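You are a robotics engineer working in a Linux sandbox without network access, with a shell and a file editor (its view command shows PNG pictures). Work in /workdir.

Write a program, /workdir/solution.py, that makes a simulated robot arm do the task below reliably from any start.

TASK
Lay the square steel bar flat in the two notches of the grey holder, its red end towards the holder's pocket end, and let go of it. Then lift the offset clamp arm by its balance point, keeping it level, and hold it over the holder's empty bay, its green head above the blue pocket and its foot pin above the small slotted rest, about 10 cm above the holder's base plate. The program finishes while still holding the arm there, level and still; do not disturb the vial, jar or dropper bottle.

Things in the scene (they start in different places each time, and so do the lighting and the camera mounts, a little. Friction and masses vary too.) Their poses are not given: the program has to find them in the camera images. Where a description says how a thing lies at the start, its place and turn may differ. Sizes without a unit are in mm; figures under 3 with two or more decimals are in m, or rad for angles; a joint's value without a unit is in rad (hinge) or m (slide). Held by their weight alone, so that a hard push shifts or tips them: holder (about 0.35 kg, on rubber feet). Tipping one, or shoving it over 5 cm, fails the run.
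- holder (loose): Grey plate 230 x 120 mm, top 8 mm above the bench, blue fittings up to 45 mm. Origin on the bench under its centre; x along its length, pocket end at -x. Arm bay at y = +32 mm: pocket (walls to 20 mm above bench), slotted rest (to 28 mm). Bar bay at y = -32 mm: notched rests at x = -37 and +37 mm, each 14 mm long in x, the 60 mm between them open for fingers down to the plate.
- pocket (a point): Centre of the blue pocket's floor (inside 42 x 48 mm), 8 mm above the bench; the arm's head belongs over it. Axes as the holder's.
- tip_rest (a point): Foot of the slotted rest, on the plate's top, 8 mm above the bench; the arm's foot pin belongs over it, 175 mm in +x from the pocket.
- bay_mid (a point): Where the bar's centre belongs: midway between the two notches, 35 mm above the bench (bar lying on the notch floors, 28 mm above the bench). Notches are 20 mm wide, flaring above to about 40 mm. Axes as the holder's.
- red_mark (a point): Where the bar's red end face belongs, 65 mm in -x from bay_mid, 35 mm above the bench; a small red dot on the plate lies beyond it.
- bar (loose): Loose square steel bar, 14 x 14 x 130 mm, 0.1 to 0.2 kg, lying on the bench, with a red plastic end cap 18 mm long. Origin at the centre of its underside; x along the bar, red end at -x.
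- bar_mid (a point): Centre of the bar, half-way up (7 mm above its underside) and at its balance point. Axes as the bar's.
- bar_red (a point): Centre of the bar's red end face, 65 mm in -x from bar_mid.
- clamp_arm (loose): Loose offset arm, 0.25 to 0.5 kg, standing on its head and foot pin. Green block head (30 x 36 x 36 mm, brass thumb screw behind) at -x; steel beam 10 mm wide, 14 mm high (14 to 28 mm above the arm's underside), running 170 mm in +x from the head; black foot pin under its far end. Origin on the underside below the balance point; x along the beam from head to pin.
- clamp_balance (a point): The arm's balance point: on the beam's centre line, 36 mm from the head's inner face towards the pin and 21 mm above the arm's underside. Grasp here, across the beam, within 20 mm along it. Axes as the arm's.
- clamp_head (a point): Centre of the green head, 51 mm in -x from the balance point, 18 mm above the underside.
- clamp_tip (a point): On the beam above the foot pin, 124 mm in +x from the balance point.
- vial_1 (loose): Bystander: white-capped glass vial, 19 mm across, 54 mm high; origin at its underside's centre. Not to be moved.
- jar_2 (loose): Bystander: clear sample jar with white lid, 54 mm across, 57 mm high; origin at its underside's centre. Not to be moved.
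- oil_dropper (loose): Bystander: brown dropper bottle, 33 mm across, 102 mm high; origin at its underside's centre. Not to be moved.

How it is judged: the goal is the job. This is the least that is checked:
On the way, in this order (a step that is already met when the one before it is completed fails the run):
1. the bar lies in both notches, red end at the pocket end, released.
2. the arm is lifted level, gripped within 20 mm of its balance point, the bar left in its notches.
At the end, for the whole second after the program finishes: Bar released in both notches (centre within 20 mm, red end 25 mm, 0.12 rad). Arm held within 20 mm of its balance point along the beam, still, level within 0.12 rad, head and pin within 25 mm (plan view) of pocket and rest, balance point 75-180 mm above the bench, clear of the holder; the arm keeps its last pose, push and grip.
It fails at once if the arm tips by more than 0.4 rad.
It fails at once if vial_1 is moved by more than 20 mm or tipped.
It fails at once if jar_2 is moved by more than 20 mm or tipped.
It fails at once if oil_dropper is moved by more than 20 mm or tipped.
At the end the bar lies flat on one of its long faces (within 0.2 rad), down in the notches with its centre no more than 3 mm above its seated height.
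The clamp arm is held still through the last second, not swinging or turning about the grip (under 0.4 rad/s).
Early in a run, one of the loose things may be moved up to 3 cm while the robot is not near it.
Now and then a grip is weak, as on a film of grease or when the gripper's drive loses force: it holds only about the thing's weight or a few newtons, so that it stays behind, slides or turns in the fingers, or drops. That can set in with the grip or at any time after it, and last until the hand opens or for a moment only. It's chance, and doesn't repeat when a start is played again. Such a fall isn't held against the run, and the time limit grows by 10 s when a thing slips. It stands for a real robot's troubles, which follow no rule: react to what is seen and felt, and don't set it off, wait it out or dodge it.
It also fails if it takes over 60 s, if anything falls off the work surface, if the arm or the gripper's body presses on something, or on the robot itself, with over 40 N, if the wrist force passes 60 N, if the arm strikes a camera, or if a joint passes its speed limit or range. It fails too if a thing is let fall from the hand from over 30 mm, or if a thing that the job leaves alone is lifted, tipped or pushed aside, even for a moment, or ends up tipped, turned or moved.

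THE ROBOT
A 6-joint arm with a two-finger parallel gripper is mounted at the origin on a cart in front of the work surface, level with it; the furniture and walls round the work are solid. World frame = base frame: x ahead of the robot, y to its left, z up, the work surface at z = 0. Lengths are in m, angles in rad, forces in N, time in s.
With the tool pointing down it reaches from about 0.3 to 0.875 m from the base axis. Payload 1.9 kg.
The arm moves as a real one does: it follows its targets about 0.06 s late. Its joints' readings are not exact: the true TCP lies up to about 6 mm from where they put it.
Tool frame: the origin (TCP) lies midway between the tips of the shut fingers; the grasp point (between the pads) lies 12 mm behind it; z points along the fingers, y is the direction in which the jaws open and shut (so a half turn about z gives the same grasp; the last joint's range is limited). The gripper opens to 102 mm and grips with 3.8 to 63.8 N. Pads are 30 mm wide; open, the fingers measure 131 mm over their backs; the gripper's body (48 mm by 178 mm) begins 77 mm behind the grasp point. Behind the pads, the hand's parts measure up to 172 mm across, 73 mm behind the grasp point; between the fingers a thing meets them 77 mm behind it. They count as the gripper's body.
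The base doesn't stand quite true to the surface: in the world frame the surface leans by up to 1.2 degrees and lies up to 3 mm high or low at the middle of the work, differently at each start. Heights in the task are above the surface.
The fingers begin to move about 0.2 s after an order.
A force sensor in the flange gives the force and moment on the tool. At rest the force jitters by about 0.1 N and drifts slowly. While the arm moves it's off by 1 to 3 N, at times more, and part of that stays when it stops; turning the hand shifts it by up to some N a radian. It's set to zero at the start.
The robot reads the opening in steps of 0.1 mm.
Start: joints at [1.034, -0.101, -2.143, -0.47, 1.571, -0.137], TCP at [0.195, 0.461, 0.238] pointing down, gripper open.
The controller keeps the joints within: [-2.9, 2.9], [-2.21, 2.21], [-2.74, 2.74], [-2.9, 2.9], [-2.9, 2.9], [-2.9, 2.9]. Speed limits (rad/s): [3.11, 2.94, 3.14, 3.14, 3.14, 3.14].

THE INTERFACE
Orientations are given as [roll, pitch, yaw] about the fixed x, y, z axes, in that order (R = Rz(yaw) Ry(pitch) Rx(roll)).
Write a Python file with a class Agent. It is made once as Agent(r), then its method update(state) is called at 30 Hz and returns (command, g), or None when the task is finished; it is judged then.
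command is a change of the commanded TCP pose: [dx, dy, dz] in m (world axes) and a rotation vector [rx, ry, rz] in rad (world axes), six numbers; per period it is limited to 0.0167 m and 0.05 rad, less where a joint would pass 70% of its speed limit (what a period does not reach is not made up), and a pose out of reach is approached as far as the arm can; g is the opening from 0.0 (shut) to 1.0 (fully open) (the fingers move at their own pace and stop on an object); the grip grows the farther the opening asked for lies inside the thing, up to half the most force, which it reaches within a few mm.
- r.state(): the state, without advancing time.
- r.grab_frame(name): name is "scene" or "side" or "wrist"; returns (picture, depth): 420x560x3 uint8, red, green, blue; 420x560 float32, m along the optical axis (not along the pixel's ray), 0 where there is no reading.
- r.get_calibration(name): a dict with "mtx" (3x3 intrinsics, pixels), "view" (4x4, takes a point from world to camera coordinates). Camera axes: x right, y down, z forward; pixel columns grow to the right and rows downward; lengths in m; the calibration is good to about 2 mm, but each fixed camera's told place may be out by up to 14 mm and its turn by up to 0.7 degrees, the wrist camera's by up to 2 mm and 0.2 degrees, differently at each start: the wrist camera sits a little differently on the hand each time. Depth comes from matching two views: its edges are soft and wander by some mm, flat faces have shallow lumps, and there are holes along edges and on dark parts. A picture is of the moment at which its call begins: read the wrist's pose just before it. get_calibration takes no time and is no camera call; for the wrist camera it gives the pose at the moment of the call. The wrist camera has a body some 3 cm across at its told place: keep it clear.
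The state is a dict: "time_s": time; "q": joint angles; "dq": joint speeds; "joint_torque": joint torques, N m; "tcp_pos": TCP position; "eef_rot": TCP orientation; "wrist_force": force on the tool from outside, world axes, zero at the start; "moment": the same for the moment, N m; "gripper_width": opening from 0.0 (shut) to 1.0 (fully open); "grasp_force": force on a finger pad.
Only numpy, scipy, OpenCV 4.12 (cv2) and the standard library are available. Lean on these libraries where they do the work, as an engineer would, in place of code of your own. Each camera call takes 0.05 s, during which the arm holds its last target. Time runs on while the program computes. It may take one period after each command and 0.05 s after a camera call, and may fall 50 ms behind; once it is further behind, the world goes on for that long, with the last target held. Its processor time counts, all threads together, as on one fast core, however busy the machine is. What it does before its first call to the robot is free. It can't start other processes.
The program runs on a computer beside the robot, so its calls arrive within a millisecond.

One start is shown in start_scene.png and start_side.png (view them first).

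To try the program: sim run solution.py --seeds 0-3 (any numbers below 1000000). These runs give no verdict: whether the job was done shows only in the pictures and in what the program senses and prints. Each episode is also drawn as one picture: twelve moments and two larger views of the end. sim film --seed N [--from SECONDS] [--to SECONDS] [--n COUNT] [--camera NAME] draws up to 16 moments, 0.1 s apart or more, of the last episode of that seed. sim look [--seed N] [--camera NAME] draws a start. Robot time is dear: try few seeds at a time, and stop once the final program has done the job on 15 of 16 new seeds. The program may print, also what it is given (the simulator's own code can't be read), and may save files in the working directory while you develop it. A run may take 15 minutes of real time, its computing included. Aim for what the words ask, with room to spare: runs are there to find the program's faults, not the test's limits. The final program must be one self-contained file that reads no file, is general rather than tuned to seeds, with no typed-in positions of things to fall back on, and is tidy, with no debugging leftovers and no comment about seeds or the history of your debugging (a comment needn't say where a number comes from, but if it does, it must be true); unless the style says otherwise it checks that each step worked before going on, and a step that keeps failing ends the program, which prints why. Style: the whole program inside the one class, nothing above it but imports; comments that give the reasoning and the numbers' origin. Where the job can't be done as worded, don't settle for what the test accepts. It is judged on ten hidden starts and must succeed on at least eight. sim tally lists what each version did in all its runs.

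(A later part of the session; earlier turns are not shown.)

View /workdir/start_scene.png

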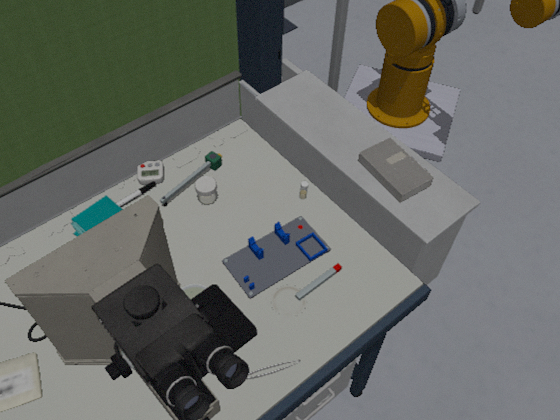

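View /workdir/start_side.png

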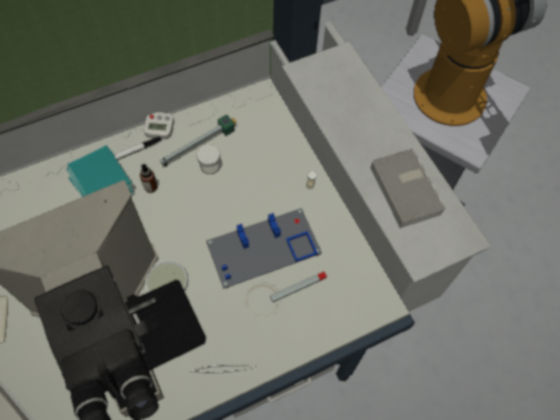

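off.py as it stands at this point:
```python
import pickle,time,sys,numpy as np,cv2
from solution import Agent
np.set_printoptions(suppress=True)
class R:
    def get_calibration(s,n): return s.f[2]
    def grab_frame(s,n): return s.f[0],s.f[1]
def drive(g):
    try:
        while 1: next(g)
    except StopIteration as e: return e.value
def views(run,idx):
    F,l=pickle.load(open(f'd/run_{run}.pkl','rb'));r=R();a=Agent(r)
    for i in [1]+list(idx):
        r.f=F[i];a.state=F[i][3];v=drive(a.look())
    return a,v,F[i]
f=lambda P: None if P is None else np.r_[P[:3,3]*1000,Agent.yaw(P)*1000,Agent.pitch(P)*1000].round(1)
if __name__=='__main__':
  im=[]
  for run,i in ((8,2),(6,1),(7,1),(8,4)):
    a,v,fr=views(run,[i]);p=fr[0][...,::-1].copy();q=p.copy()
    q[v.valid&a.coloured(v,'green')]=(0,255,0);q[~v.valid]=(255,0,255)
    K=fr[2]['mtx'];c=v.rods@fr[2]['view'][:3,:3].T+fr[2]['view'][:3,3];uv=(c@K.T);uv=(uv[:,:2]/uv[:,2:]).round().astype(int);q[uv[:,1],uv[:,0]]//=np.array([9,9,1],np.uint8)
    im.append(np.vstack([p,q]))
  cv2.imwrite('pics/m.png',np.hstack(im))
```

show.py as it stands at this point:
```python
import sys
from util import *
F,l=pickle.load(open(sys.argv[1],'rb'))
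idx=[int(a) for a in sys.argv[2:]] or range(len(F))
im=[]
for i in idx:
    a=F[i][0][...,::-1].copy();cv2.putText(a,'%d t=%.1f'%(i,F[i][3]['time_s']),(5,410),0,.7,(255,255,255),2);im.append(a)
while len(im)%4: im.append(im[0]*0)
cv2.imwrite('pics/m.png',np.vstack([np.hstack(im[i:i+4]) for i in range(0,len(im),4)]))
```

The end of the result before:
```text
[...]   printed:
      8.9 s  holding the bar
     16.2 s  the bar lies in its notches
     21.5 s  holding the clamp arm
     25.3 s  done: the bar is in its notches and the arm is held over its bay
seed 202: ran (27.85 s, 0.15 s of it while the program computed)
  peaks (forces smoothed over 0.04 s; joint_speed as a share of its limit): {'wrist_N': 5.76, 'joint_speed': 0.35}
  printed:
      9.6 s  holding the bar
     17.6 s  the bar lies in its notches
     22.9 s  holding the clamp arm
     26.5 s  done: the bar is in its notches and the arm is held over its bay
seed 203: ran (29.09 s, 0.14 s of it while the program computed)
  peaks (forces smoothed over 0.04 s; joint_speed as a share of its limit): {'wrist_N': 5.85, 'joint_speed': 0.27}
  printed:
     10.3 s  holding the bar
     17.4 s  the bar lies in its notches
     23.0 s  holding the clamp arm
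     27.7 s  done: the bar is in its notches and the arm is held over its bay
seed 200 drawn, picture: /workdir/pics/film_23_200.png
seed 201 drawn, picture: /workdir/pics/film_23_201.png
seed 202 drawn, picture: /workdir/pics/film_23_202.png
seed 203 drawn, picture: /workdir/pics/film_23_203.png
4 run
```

```bash
cd /workdir; sim run solution.py --seeds 204-207; cat > ends.py <<'E'
import sys,glob,cv2,numpy as np,os
im=[]
for s in sys.argv[1:]:
    a=cv2.imread(max(glob.glob(f'pics/film_*_{s}.png'),key=os.path.getmtime))[675:];a=cv2.resize(a,None,fx=.8,fy=.8,interpolation=cv2.INTER_AREA);cv2.putText(a,s,(10,340),0,1,(255,255,255),2);im.append(a)
cv2.imwrite('pics/m.png',np.vstack([np.hstack(im[i:i+2]) for i in range(0,len(im),2)]))
E
python3 ends.py $(seq 200 207)
```

View /workdir/pics/m.png

```text
seed 204: ran (29.42 s, 0.17 s of it while the program computed)
  peaks (forces smoothed over 0.04 s; joint_speed as a share of its limit): {'wrist_N': 6.33, 'joint_speed': 0.3}
  printed:
     10.5 s  holding the bar
     17.4 s  the bar lies in its notches
     23.1 s  holding the clamp arm
     28.1 s  done: the bar is in its notches and the arm is held over its bay
seed 205: ran (26.0 s, 0.17 s of it while the program computed)
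  peaks (forces smoothed over 0.04 s; joint_speed as a share of its limit): {'wrist_N': 5.89, 'joint_speed': 0.33}
  printed:
      9.0 s  holding the bar
     16.0 s  the bar lies in its notches
     21.1 s  holding the clamp arm
     24.6 s  done: the bar is in its notches and the arm is held over its bay
seed 206: ran (26.75 s, 0.15 s of it while the program computed)
  peaks (forces smoothed over 0.04 s; joint_speed as a share of its limit): {'wrist_N': 6.91, 'joint_speed': 0.31}
  printed:
      9.0 s  holding the bar
     16.4 s  the bar lies in its notches
     21.7 s  holding the clamp arm
     25.4 s  done: the bar is in its notches and the arm is held over its bay
seed 207: ran (27.58 s, 0.15 s of it while the program computed)
  peaks (forces smoothed over 0.04 s; joint_speed as a share of its limit): {'wrist_N': 5.19, 'joint_speed': 0.31}
  printed:
      9.2 s  holding the bar
     16.9 s  the bar lies in its notches
     22.3 s  holding the clamp arm
     26.2 s  done: the bar is in its notches and the arm is held over its bay
seed 204 drawn, picture: /workdir/pics/film_27_204.png
seed 205 drawn, picture: /workdir/pics/film_27_205.png
seed 206 drawn, picture: /workdir/pics/film_27_206.png
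seed 207 drawn, picture: /workdir/pics/film_27_207.png
4 run
```

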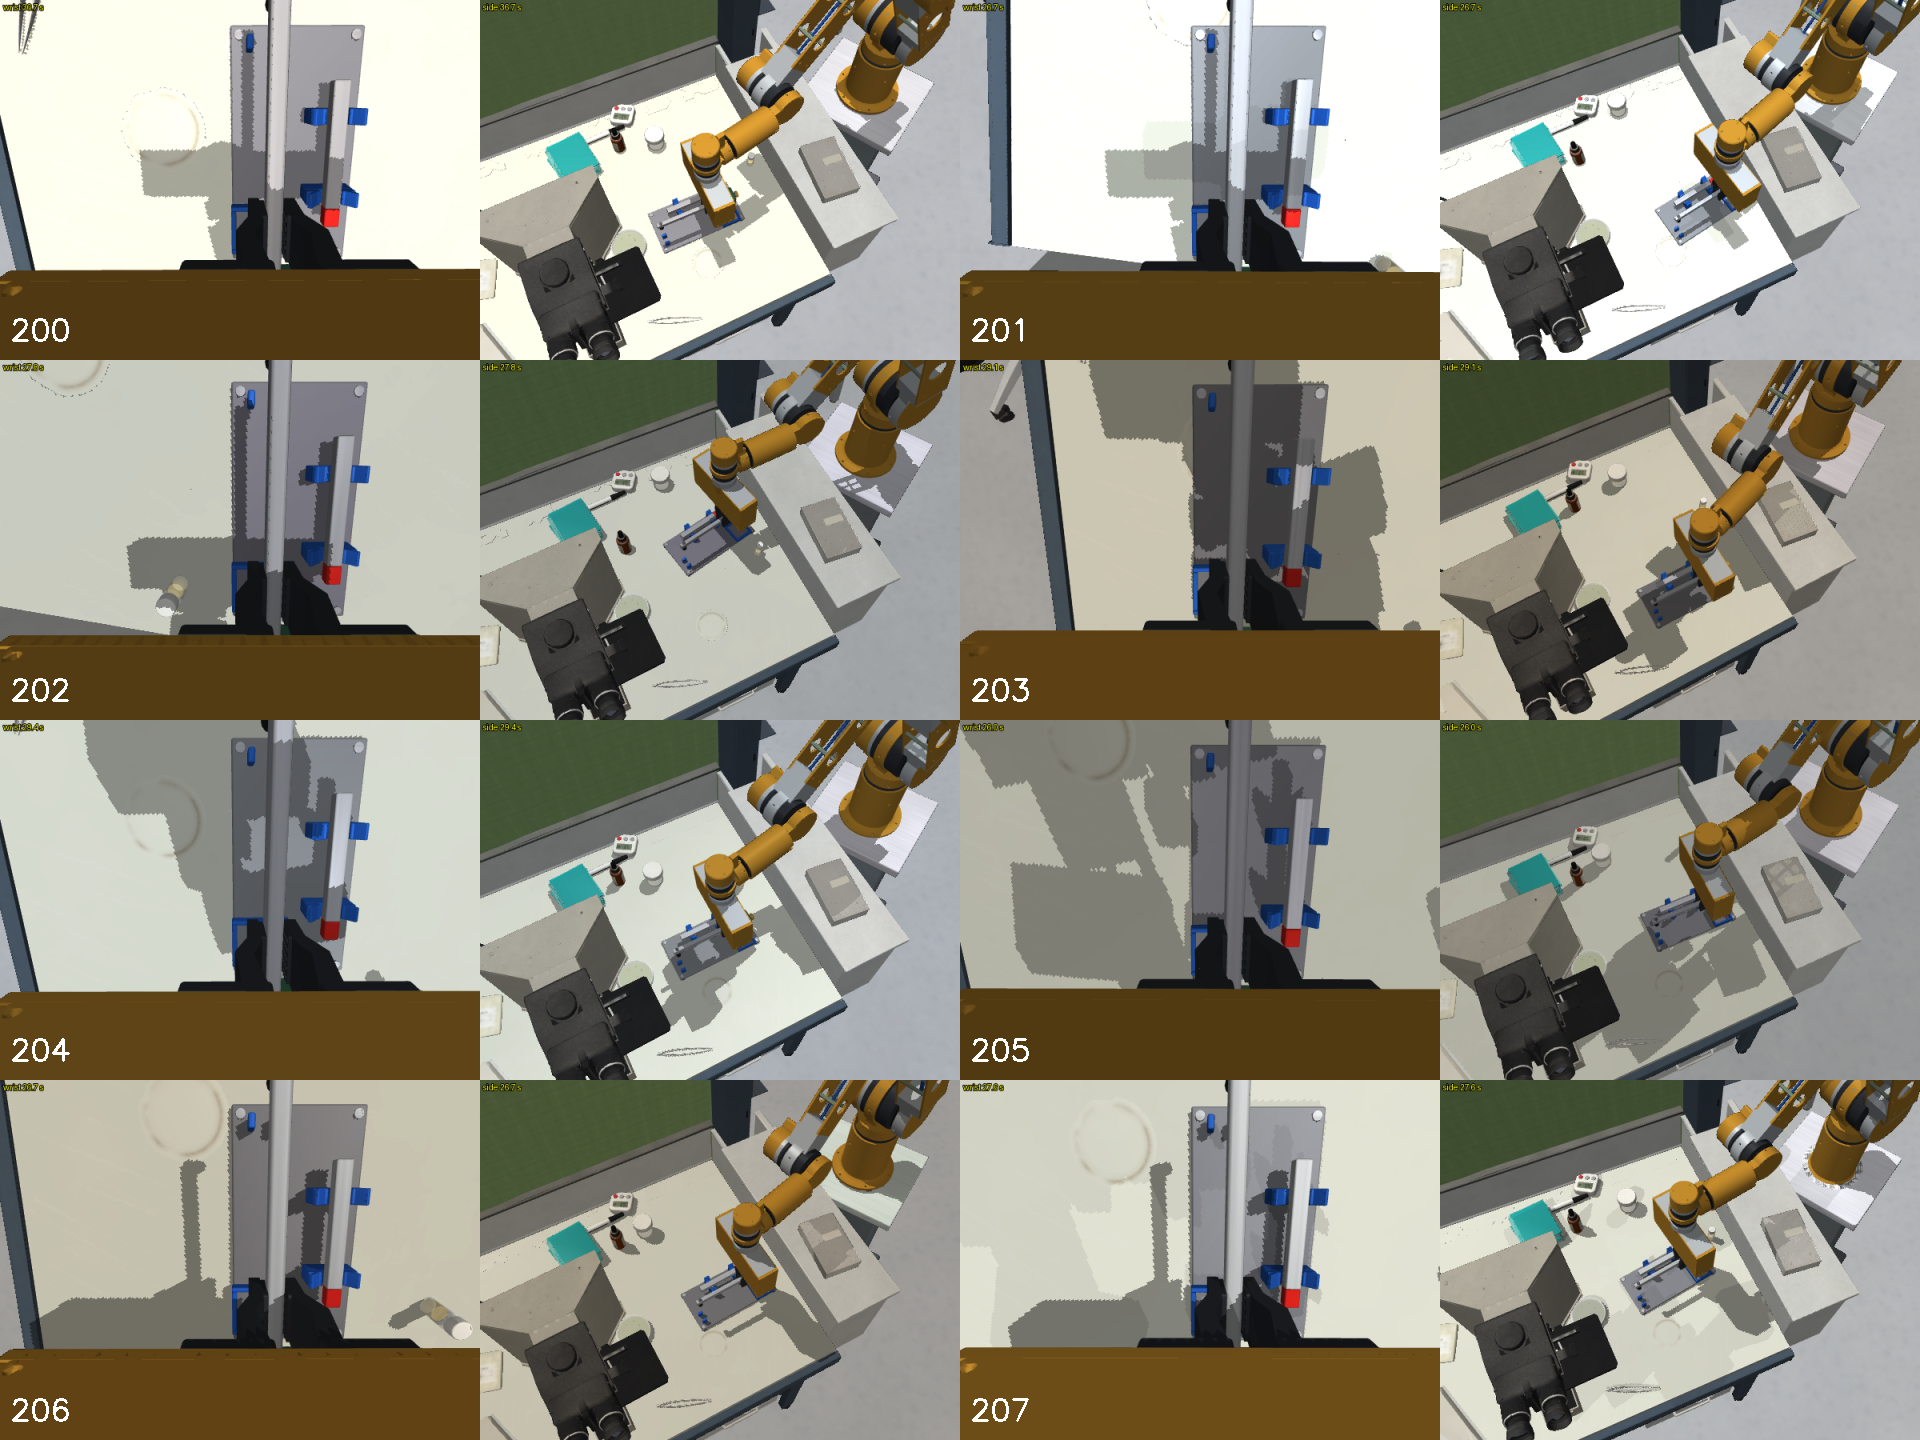

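```bash
cd /workdir; sim run solution.py --seeds 208-211; sim run solution.py --seeds 212-215; python3 ends.py $(seq 208 215)
```

View /workdir/pics/m.png

```text
seed 208: ran (27.92 s, 0.16 s of it while the program computed)
  peaks (forces smoothed over 0.04 s; joint_speed as a share of its limit): {'wrist_N': 5.56, 'joint_speed': 0.31}
  printed:
      9.4 s  holding the bar
     16.9 s  the bar lies in its notches
     22.3 s  holding the clamp arm
     26.6 s  done: the bar is in its notches and the arm is held over its bay
seed 209: ran (26.88 s, 0.15 s of it while the program computed)
  peaks (forces smoothed over 0.04 s; joint_speed as a share of its limit): {'wrist_N': 5.59, 'joint_speed': 0.35}
  printed:
      8.8 s  holding the bar
     15.7 s  the bar lies in its notches
     21.1 s  holding the clamp arm
     25.5 s  done: the bar is in its notches and the arm is held over its bay
seed 210: ran (29.04 s, 0.14 s of it while the program computed)
  peaks (forces smoothed over 0.04 s; joint_speed as a share of its limit): {'wrist_N': 6.42, 'joint_speed': 0.34}
  printed:
      9.3 s  holding the bar
     18.5 s  the bar lies in its notches
     23.8 s  holding the clamp arm
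     27.7 s  done: the bar is in its notches and the arm is held over its bay
seed 211: ran (27.42 s, 0.15 s of it while the program computed)
  peaks (forces smoothed over 0.04 s; joint_speed as a share of its limit): {'wrist_N': 5.93, 'joint_speed': 0.36}
  printed:
      9.4 s  holding the bar
     17.1 s  the bar lies in its notches
     22.5 s  holding the clamp arm
     26.1 s  done: the bar is in its notches and the arm is held over its bay
seed 208 drawn, picture: /workdir/pics/film_31_208.png
seed 209 drawn, picture: /workdir/pics/film_31_209.png
seed 210 drawn, picture: /workdir/pics/film_31_210.png
seed 211 drawn, picture: /workdir/pics/film_31_211.png
4 run
seed 212: ran (27.55 s, 0.15 s of it while the program computed)
  peaks (forces smoothed over 0.04 s; joint_speed as a share of its limit): {'wrist_N': 5.32, 'joint_speed': 0.3}
  printed:
      8.8 s  holding the bar
     15.7 s  the bar lies in its notches
     21.3 s  holding the clamp arm
     26.2 s  done: the bar is in its notches and the arm is held over its bay
seed 213: ran (27.97 s, 0.14 s of it while the program computed)
  peaks (forces smoothed over 0.04 s; joint_speed as a share of its limit): {'wrist_N': 6.23, 'joint_speed': 0.32}
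  printed:
      9.4 s  holding the bar
     17.3 s  the bar lies in its notches
     22.7 s  holding the clamp arm
     26.6 s  done: the bar is in its notches and the arm is held over its bay
seed 214: ran (28.12 s, 0.15 s of it while the program computed)
  peaks (forces smoothed over 0.04 s; joint_speed as a share of its limit): {'wrist_N': 6.52, 'joint_speed': 0.32}
  printed:
      9.1 s  holding the bar
     16.3 s  the bar lies in its notches
     21.8 s  holding the clamp arm
     26.8 s  done: the bar is in its notches and the arm is held over its bay
seed 215: ran (27.45 s, 0.15 s of it while the program computed)
  peaks (forces smoothed over 0.04 s; joint_speed as a share of its limit): {'wrist_N': 6.19, 'joint_speed': 0.31}
  printed:
      9.2 s  holding the bar
     16.6 s  the bar lies in its notches
     21.9 s  holding the clamp arm
     26.1 s  done: the bar is in its notches and the arm is held over its bay
seed 212 drawn, picture: /workdir/pics/film_35_212.png
seed 213 drawn, picture: /workdir/pics/film_35_213.png
seed 214 drawn, picture: /workdir/pics/film_35_214.png
seed 215 drawn, picture: /workdir/pics/film_35_215.png
4 run
```

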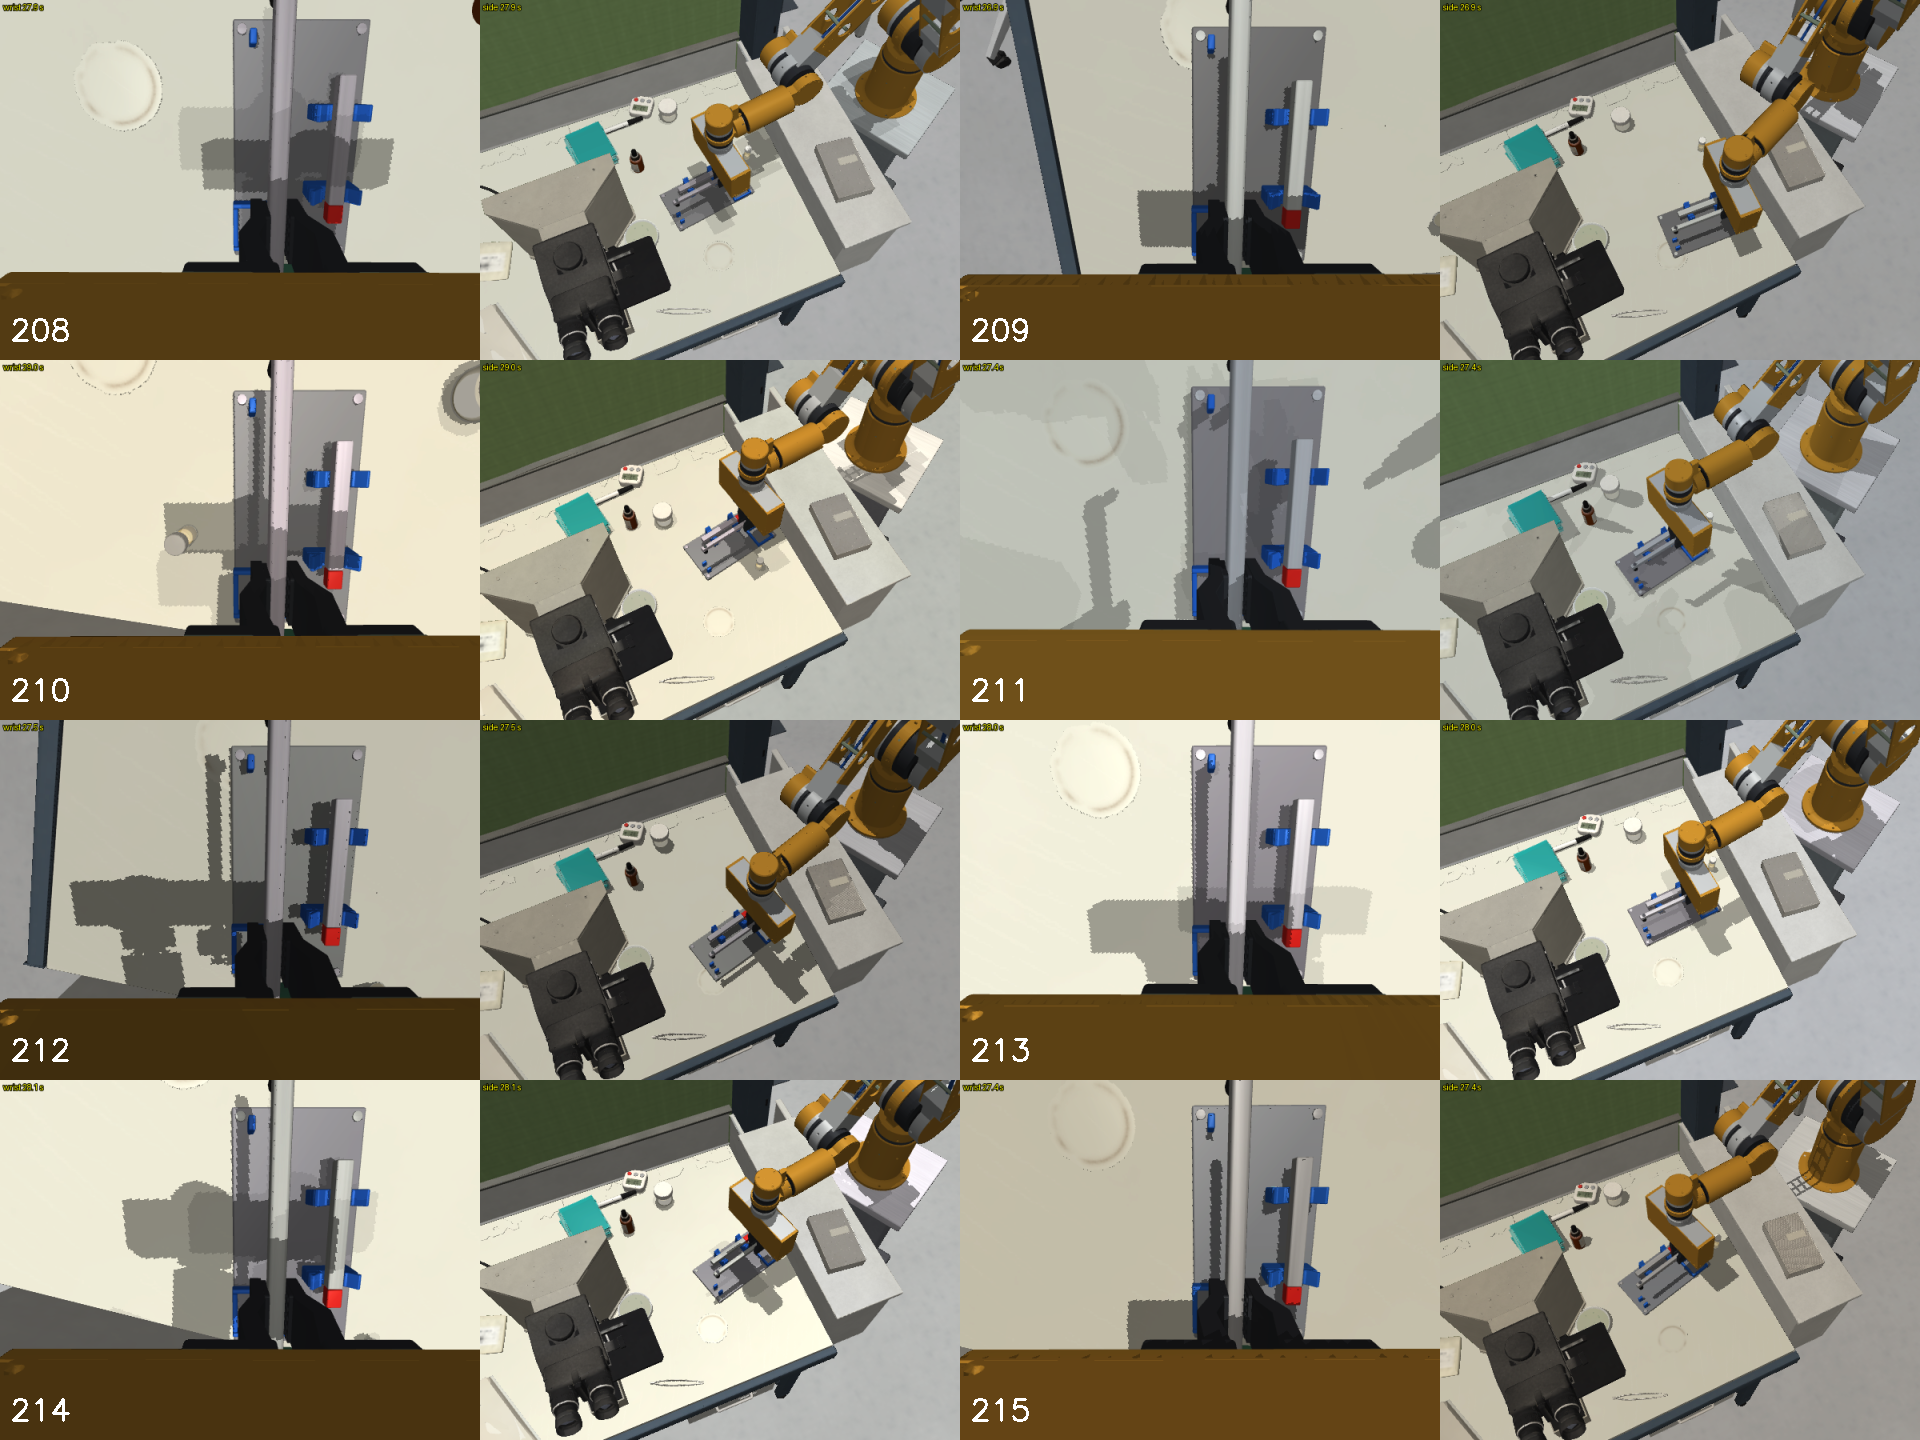

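```bash
cd /workdir; sim tally; grep -n -i -e seed -e 'open(' -e pickle solution.py; awk 'length>120' solution.py; wc -l solution.py
```

```text
version 1, cap.py: 1 runs, on seeds 1; peak wrist force 0 N, highest fall 0 mm, largest shift of a thing to be left alone 0 mm
version 2, cap2.py: 1 runs, on seeds 1; peak wrist force 1 N, highest fall 0 mm, largest shift of a thing to be left alone 0 mm
version 3, dev.py: 1 runs, on seeds 1; peak wrist force 7 N, highest fall 0 mm, largest shift of a thing to be left alone 0 mm
version 4, dev.py: 2 runs, on seeds 19,25; peak wrist force 6 N, highest fall 0 mm, largest shift of a thing to be left alone 0 mm
version 5, dev.py: 4 runs, on seeds 12,19,26,37; peak wrist force 7 N, highest fall 0 mm, largest shift of a thing to be left alone 0 mm
version 6, dev.py: 3 runs, on seeds 11,35,67; peak wrist force 7 N, highest fall 0 mm, largest shift of a thing to be left alone 1 mm
version 7, probe.py: 1 runs, on seeds 26; peak wrist force 1 N, highest fall 0 mm, largest shift of a thing to be left alone 0 mm
version 8, dev.py: 3 runs, on seeds 35,67,108; peak wrist force 6 N, highest fall 0 mm, largest shift of a thing to be left alone 1 mm
version 9, f1.py: 1 runs, on seeds 3; peak wrist force 6 N, highest fall 2 mm, largest shift of a thing to be left alone 0 mm
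version 10, f1.py: 1 runs, on seeds 4; peak wrist force 6 N, highest fall 0 mm, largest shift of a thing to be left alone 0 mm
version 11, f2.py: 1 runs, on seeds 5; peak wrist force 6 N, highest fall 0 mm, largest shift of a thing to be left alone 0 mm
version 12, solution.py as it stands: 16 runs, on seeds 200-215; peak wrist force 7 N, highest fall 0 mm, largest shift of a thing to be left alone 1 mm
699 solution.py
```

```bash
cd /workdir; python3 - <<'E'
from off import *
for run in (12,10,11):
    F,l=pickle.load(open(f'd/run_{run}.pkl','rb'));r=R();a=Agent(r);tops=[]
    for i,fr in enumerate(F[1:],1):
        r.f=fr;a.state=fr[3];v=drive(a.look())
        m=v.solid&(v.height>.050)&(v.height<.06)&(v.hsv[...,1]<40)&(v.hsv[...,2]>100)
        n,lab=cv2.connectedComponents(m.astype(np.uint8));o=[]
        for k in range(1,n):
            P=v.points[lab==k]
            if len(P)>40:
                c,rad=cv2.minEnclosingCircle((P[:,:2]*1000).astype(np.float32))
                if rad<30 and P[:,:2].std(0).min()*1000>.4*rad: o.append(np.round([*c,rad],1).tolist());tops.append([*c,rad])
        print(run,i,round(fr[3]['time_s'],1),o)
    for c in {(round(t[0],-1),round(t[1],-1)):t for t in tops}.values():
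        best=(9e9,)
        for st,g,op in l:
            a.state=st;T=a.tcp()
            if T[2,3]<.063:
                q=a.into(T,np.array([c[0]/1e3,c[1]/1e3,.055]));hw=st['gripper_width']*.051+(.016 if q[2]<-.028 else .009)
                best=min(best,(round(np.linalg.norm(np.maximum(abs(q[:2])-(.015,hw),0))*1e3-(9.5 if c[2]<15 else 27),1),st['time_s']))
        print('   finger gap mm',np.round(c),best)
E
python3 show.py d/run_12.pkl 2 3 4 5; sim film --seed 210 --from 5 --to 14 --n 12 --camera wrist
```

View /workdir/pics/m.png

```text
12 1 3.4 [[559.1, -403.4, 26.3], [568.8, -83.2, 7.3]]
12 2 5.2 [[569.7, -79.5, 8.5]]
12 3 6.7 []
12 4 9.2 []
12 5 12.3 [[569.8, -83.5, 9.2]]
12 6 16.5 [[559.4, -404.9, 27.5], [570.6, -83.0, 9.5]]
12 7 17.8 [[559.4, -404.5, 25.6]]
12 8 19.3 [[559.2, -405.2, 26.1]]
12 9 21.9 [[559.5, -405.1, 26.5]]
12 10 25.4 [[568.9, -83.1, 8.5]]
12 11 26.1 [[569.3, -82.5, 9.1]]
   finger gap mm [ 559. -404.   26.] (np.float64(45.1), 20.3583)
   finger gap mm [569. -83.   9.] (np.float64(7.8), 7.875)
   finger gap mm [ 559. -405.   26.] (np.float64(45.5), 20.3583)
10 1 3.5 [[473.8, -447.9, 26.1]]
10 2 5.4 []
10 3 6.9 []
10 4 9.4 []
10 5 13.2 []
10 6 17.3 []
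10 7 18.7 [[474.8, -451.4, 26.1]]
10 8 20.2 [[474.1, -452.3, 26.1]]
10 9 22.9 [[473.6, -452.2, 26.7]]
10 10 26.5 []
10 11 27.2 []
   finger gap mm [ 474. -452.   27.] (np.float64(19.0), 21.325)
11 1 3.2 [[448.4, -437.4, 25.9], [413.1, -213.3, 8.4]]
11 2 5.2 []
11 3 6.6 []
11 4 9.2 []
11 5 13.2 []
11 6 17.4 []
11 7 18.8 [[449.7, -440.7, 26.3]]
11 8 20.3 []
11 9 22.9 []
11 10 26.6 [[413.8, -212.9, 8.8]]
11 11 27.3 [[414.7, -213.0, 8.7]]
   finger gap mm [ 450. -441.   26.] (np.float64(7.0), 21.2917)
   finger gap mm [ 415. -213.    9.] (np.float64(80.2), 15.875)
picture: /workdir/pics/part_2_210.png
```

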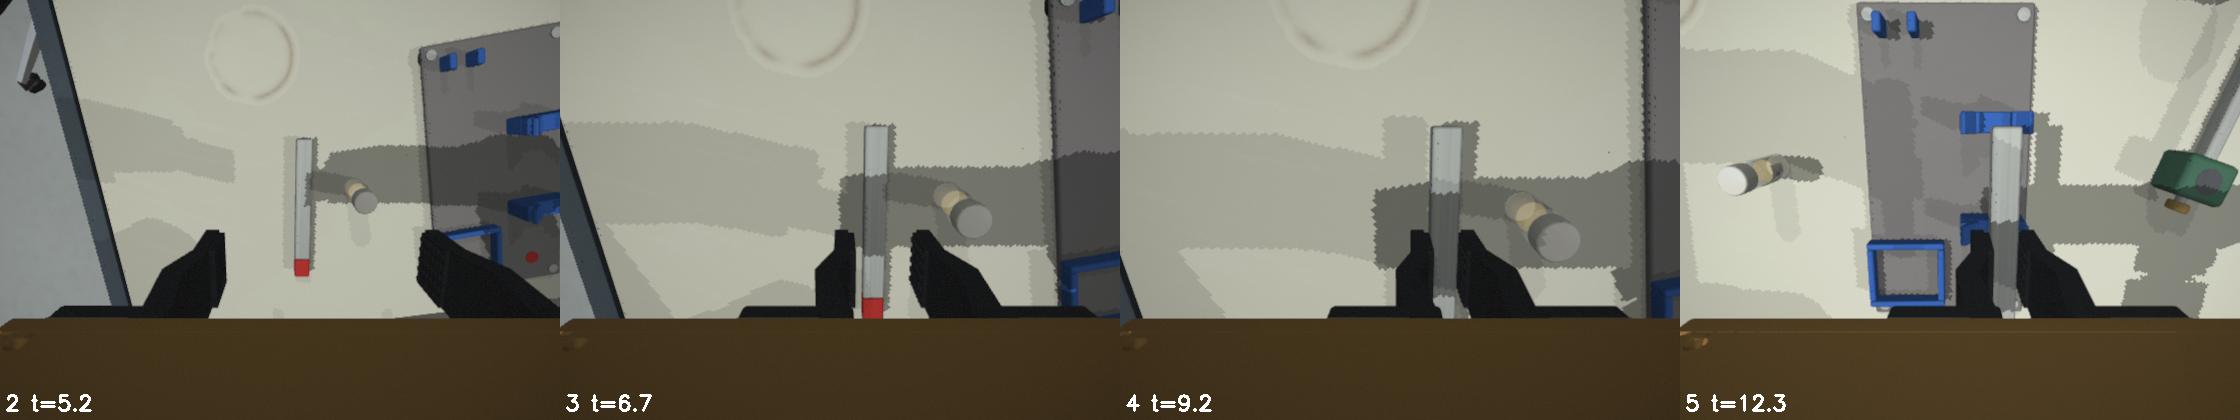

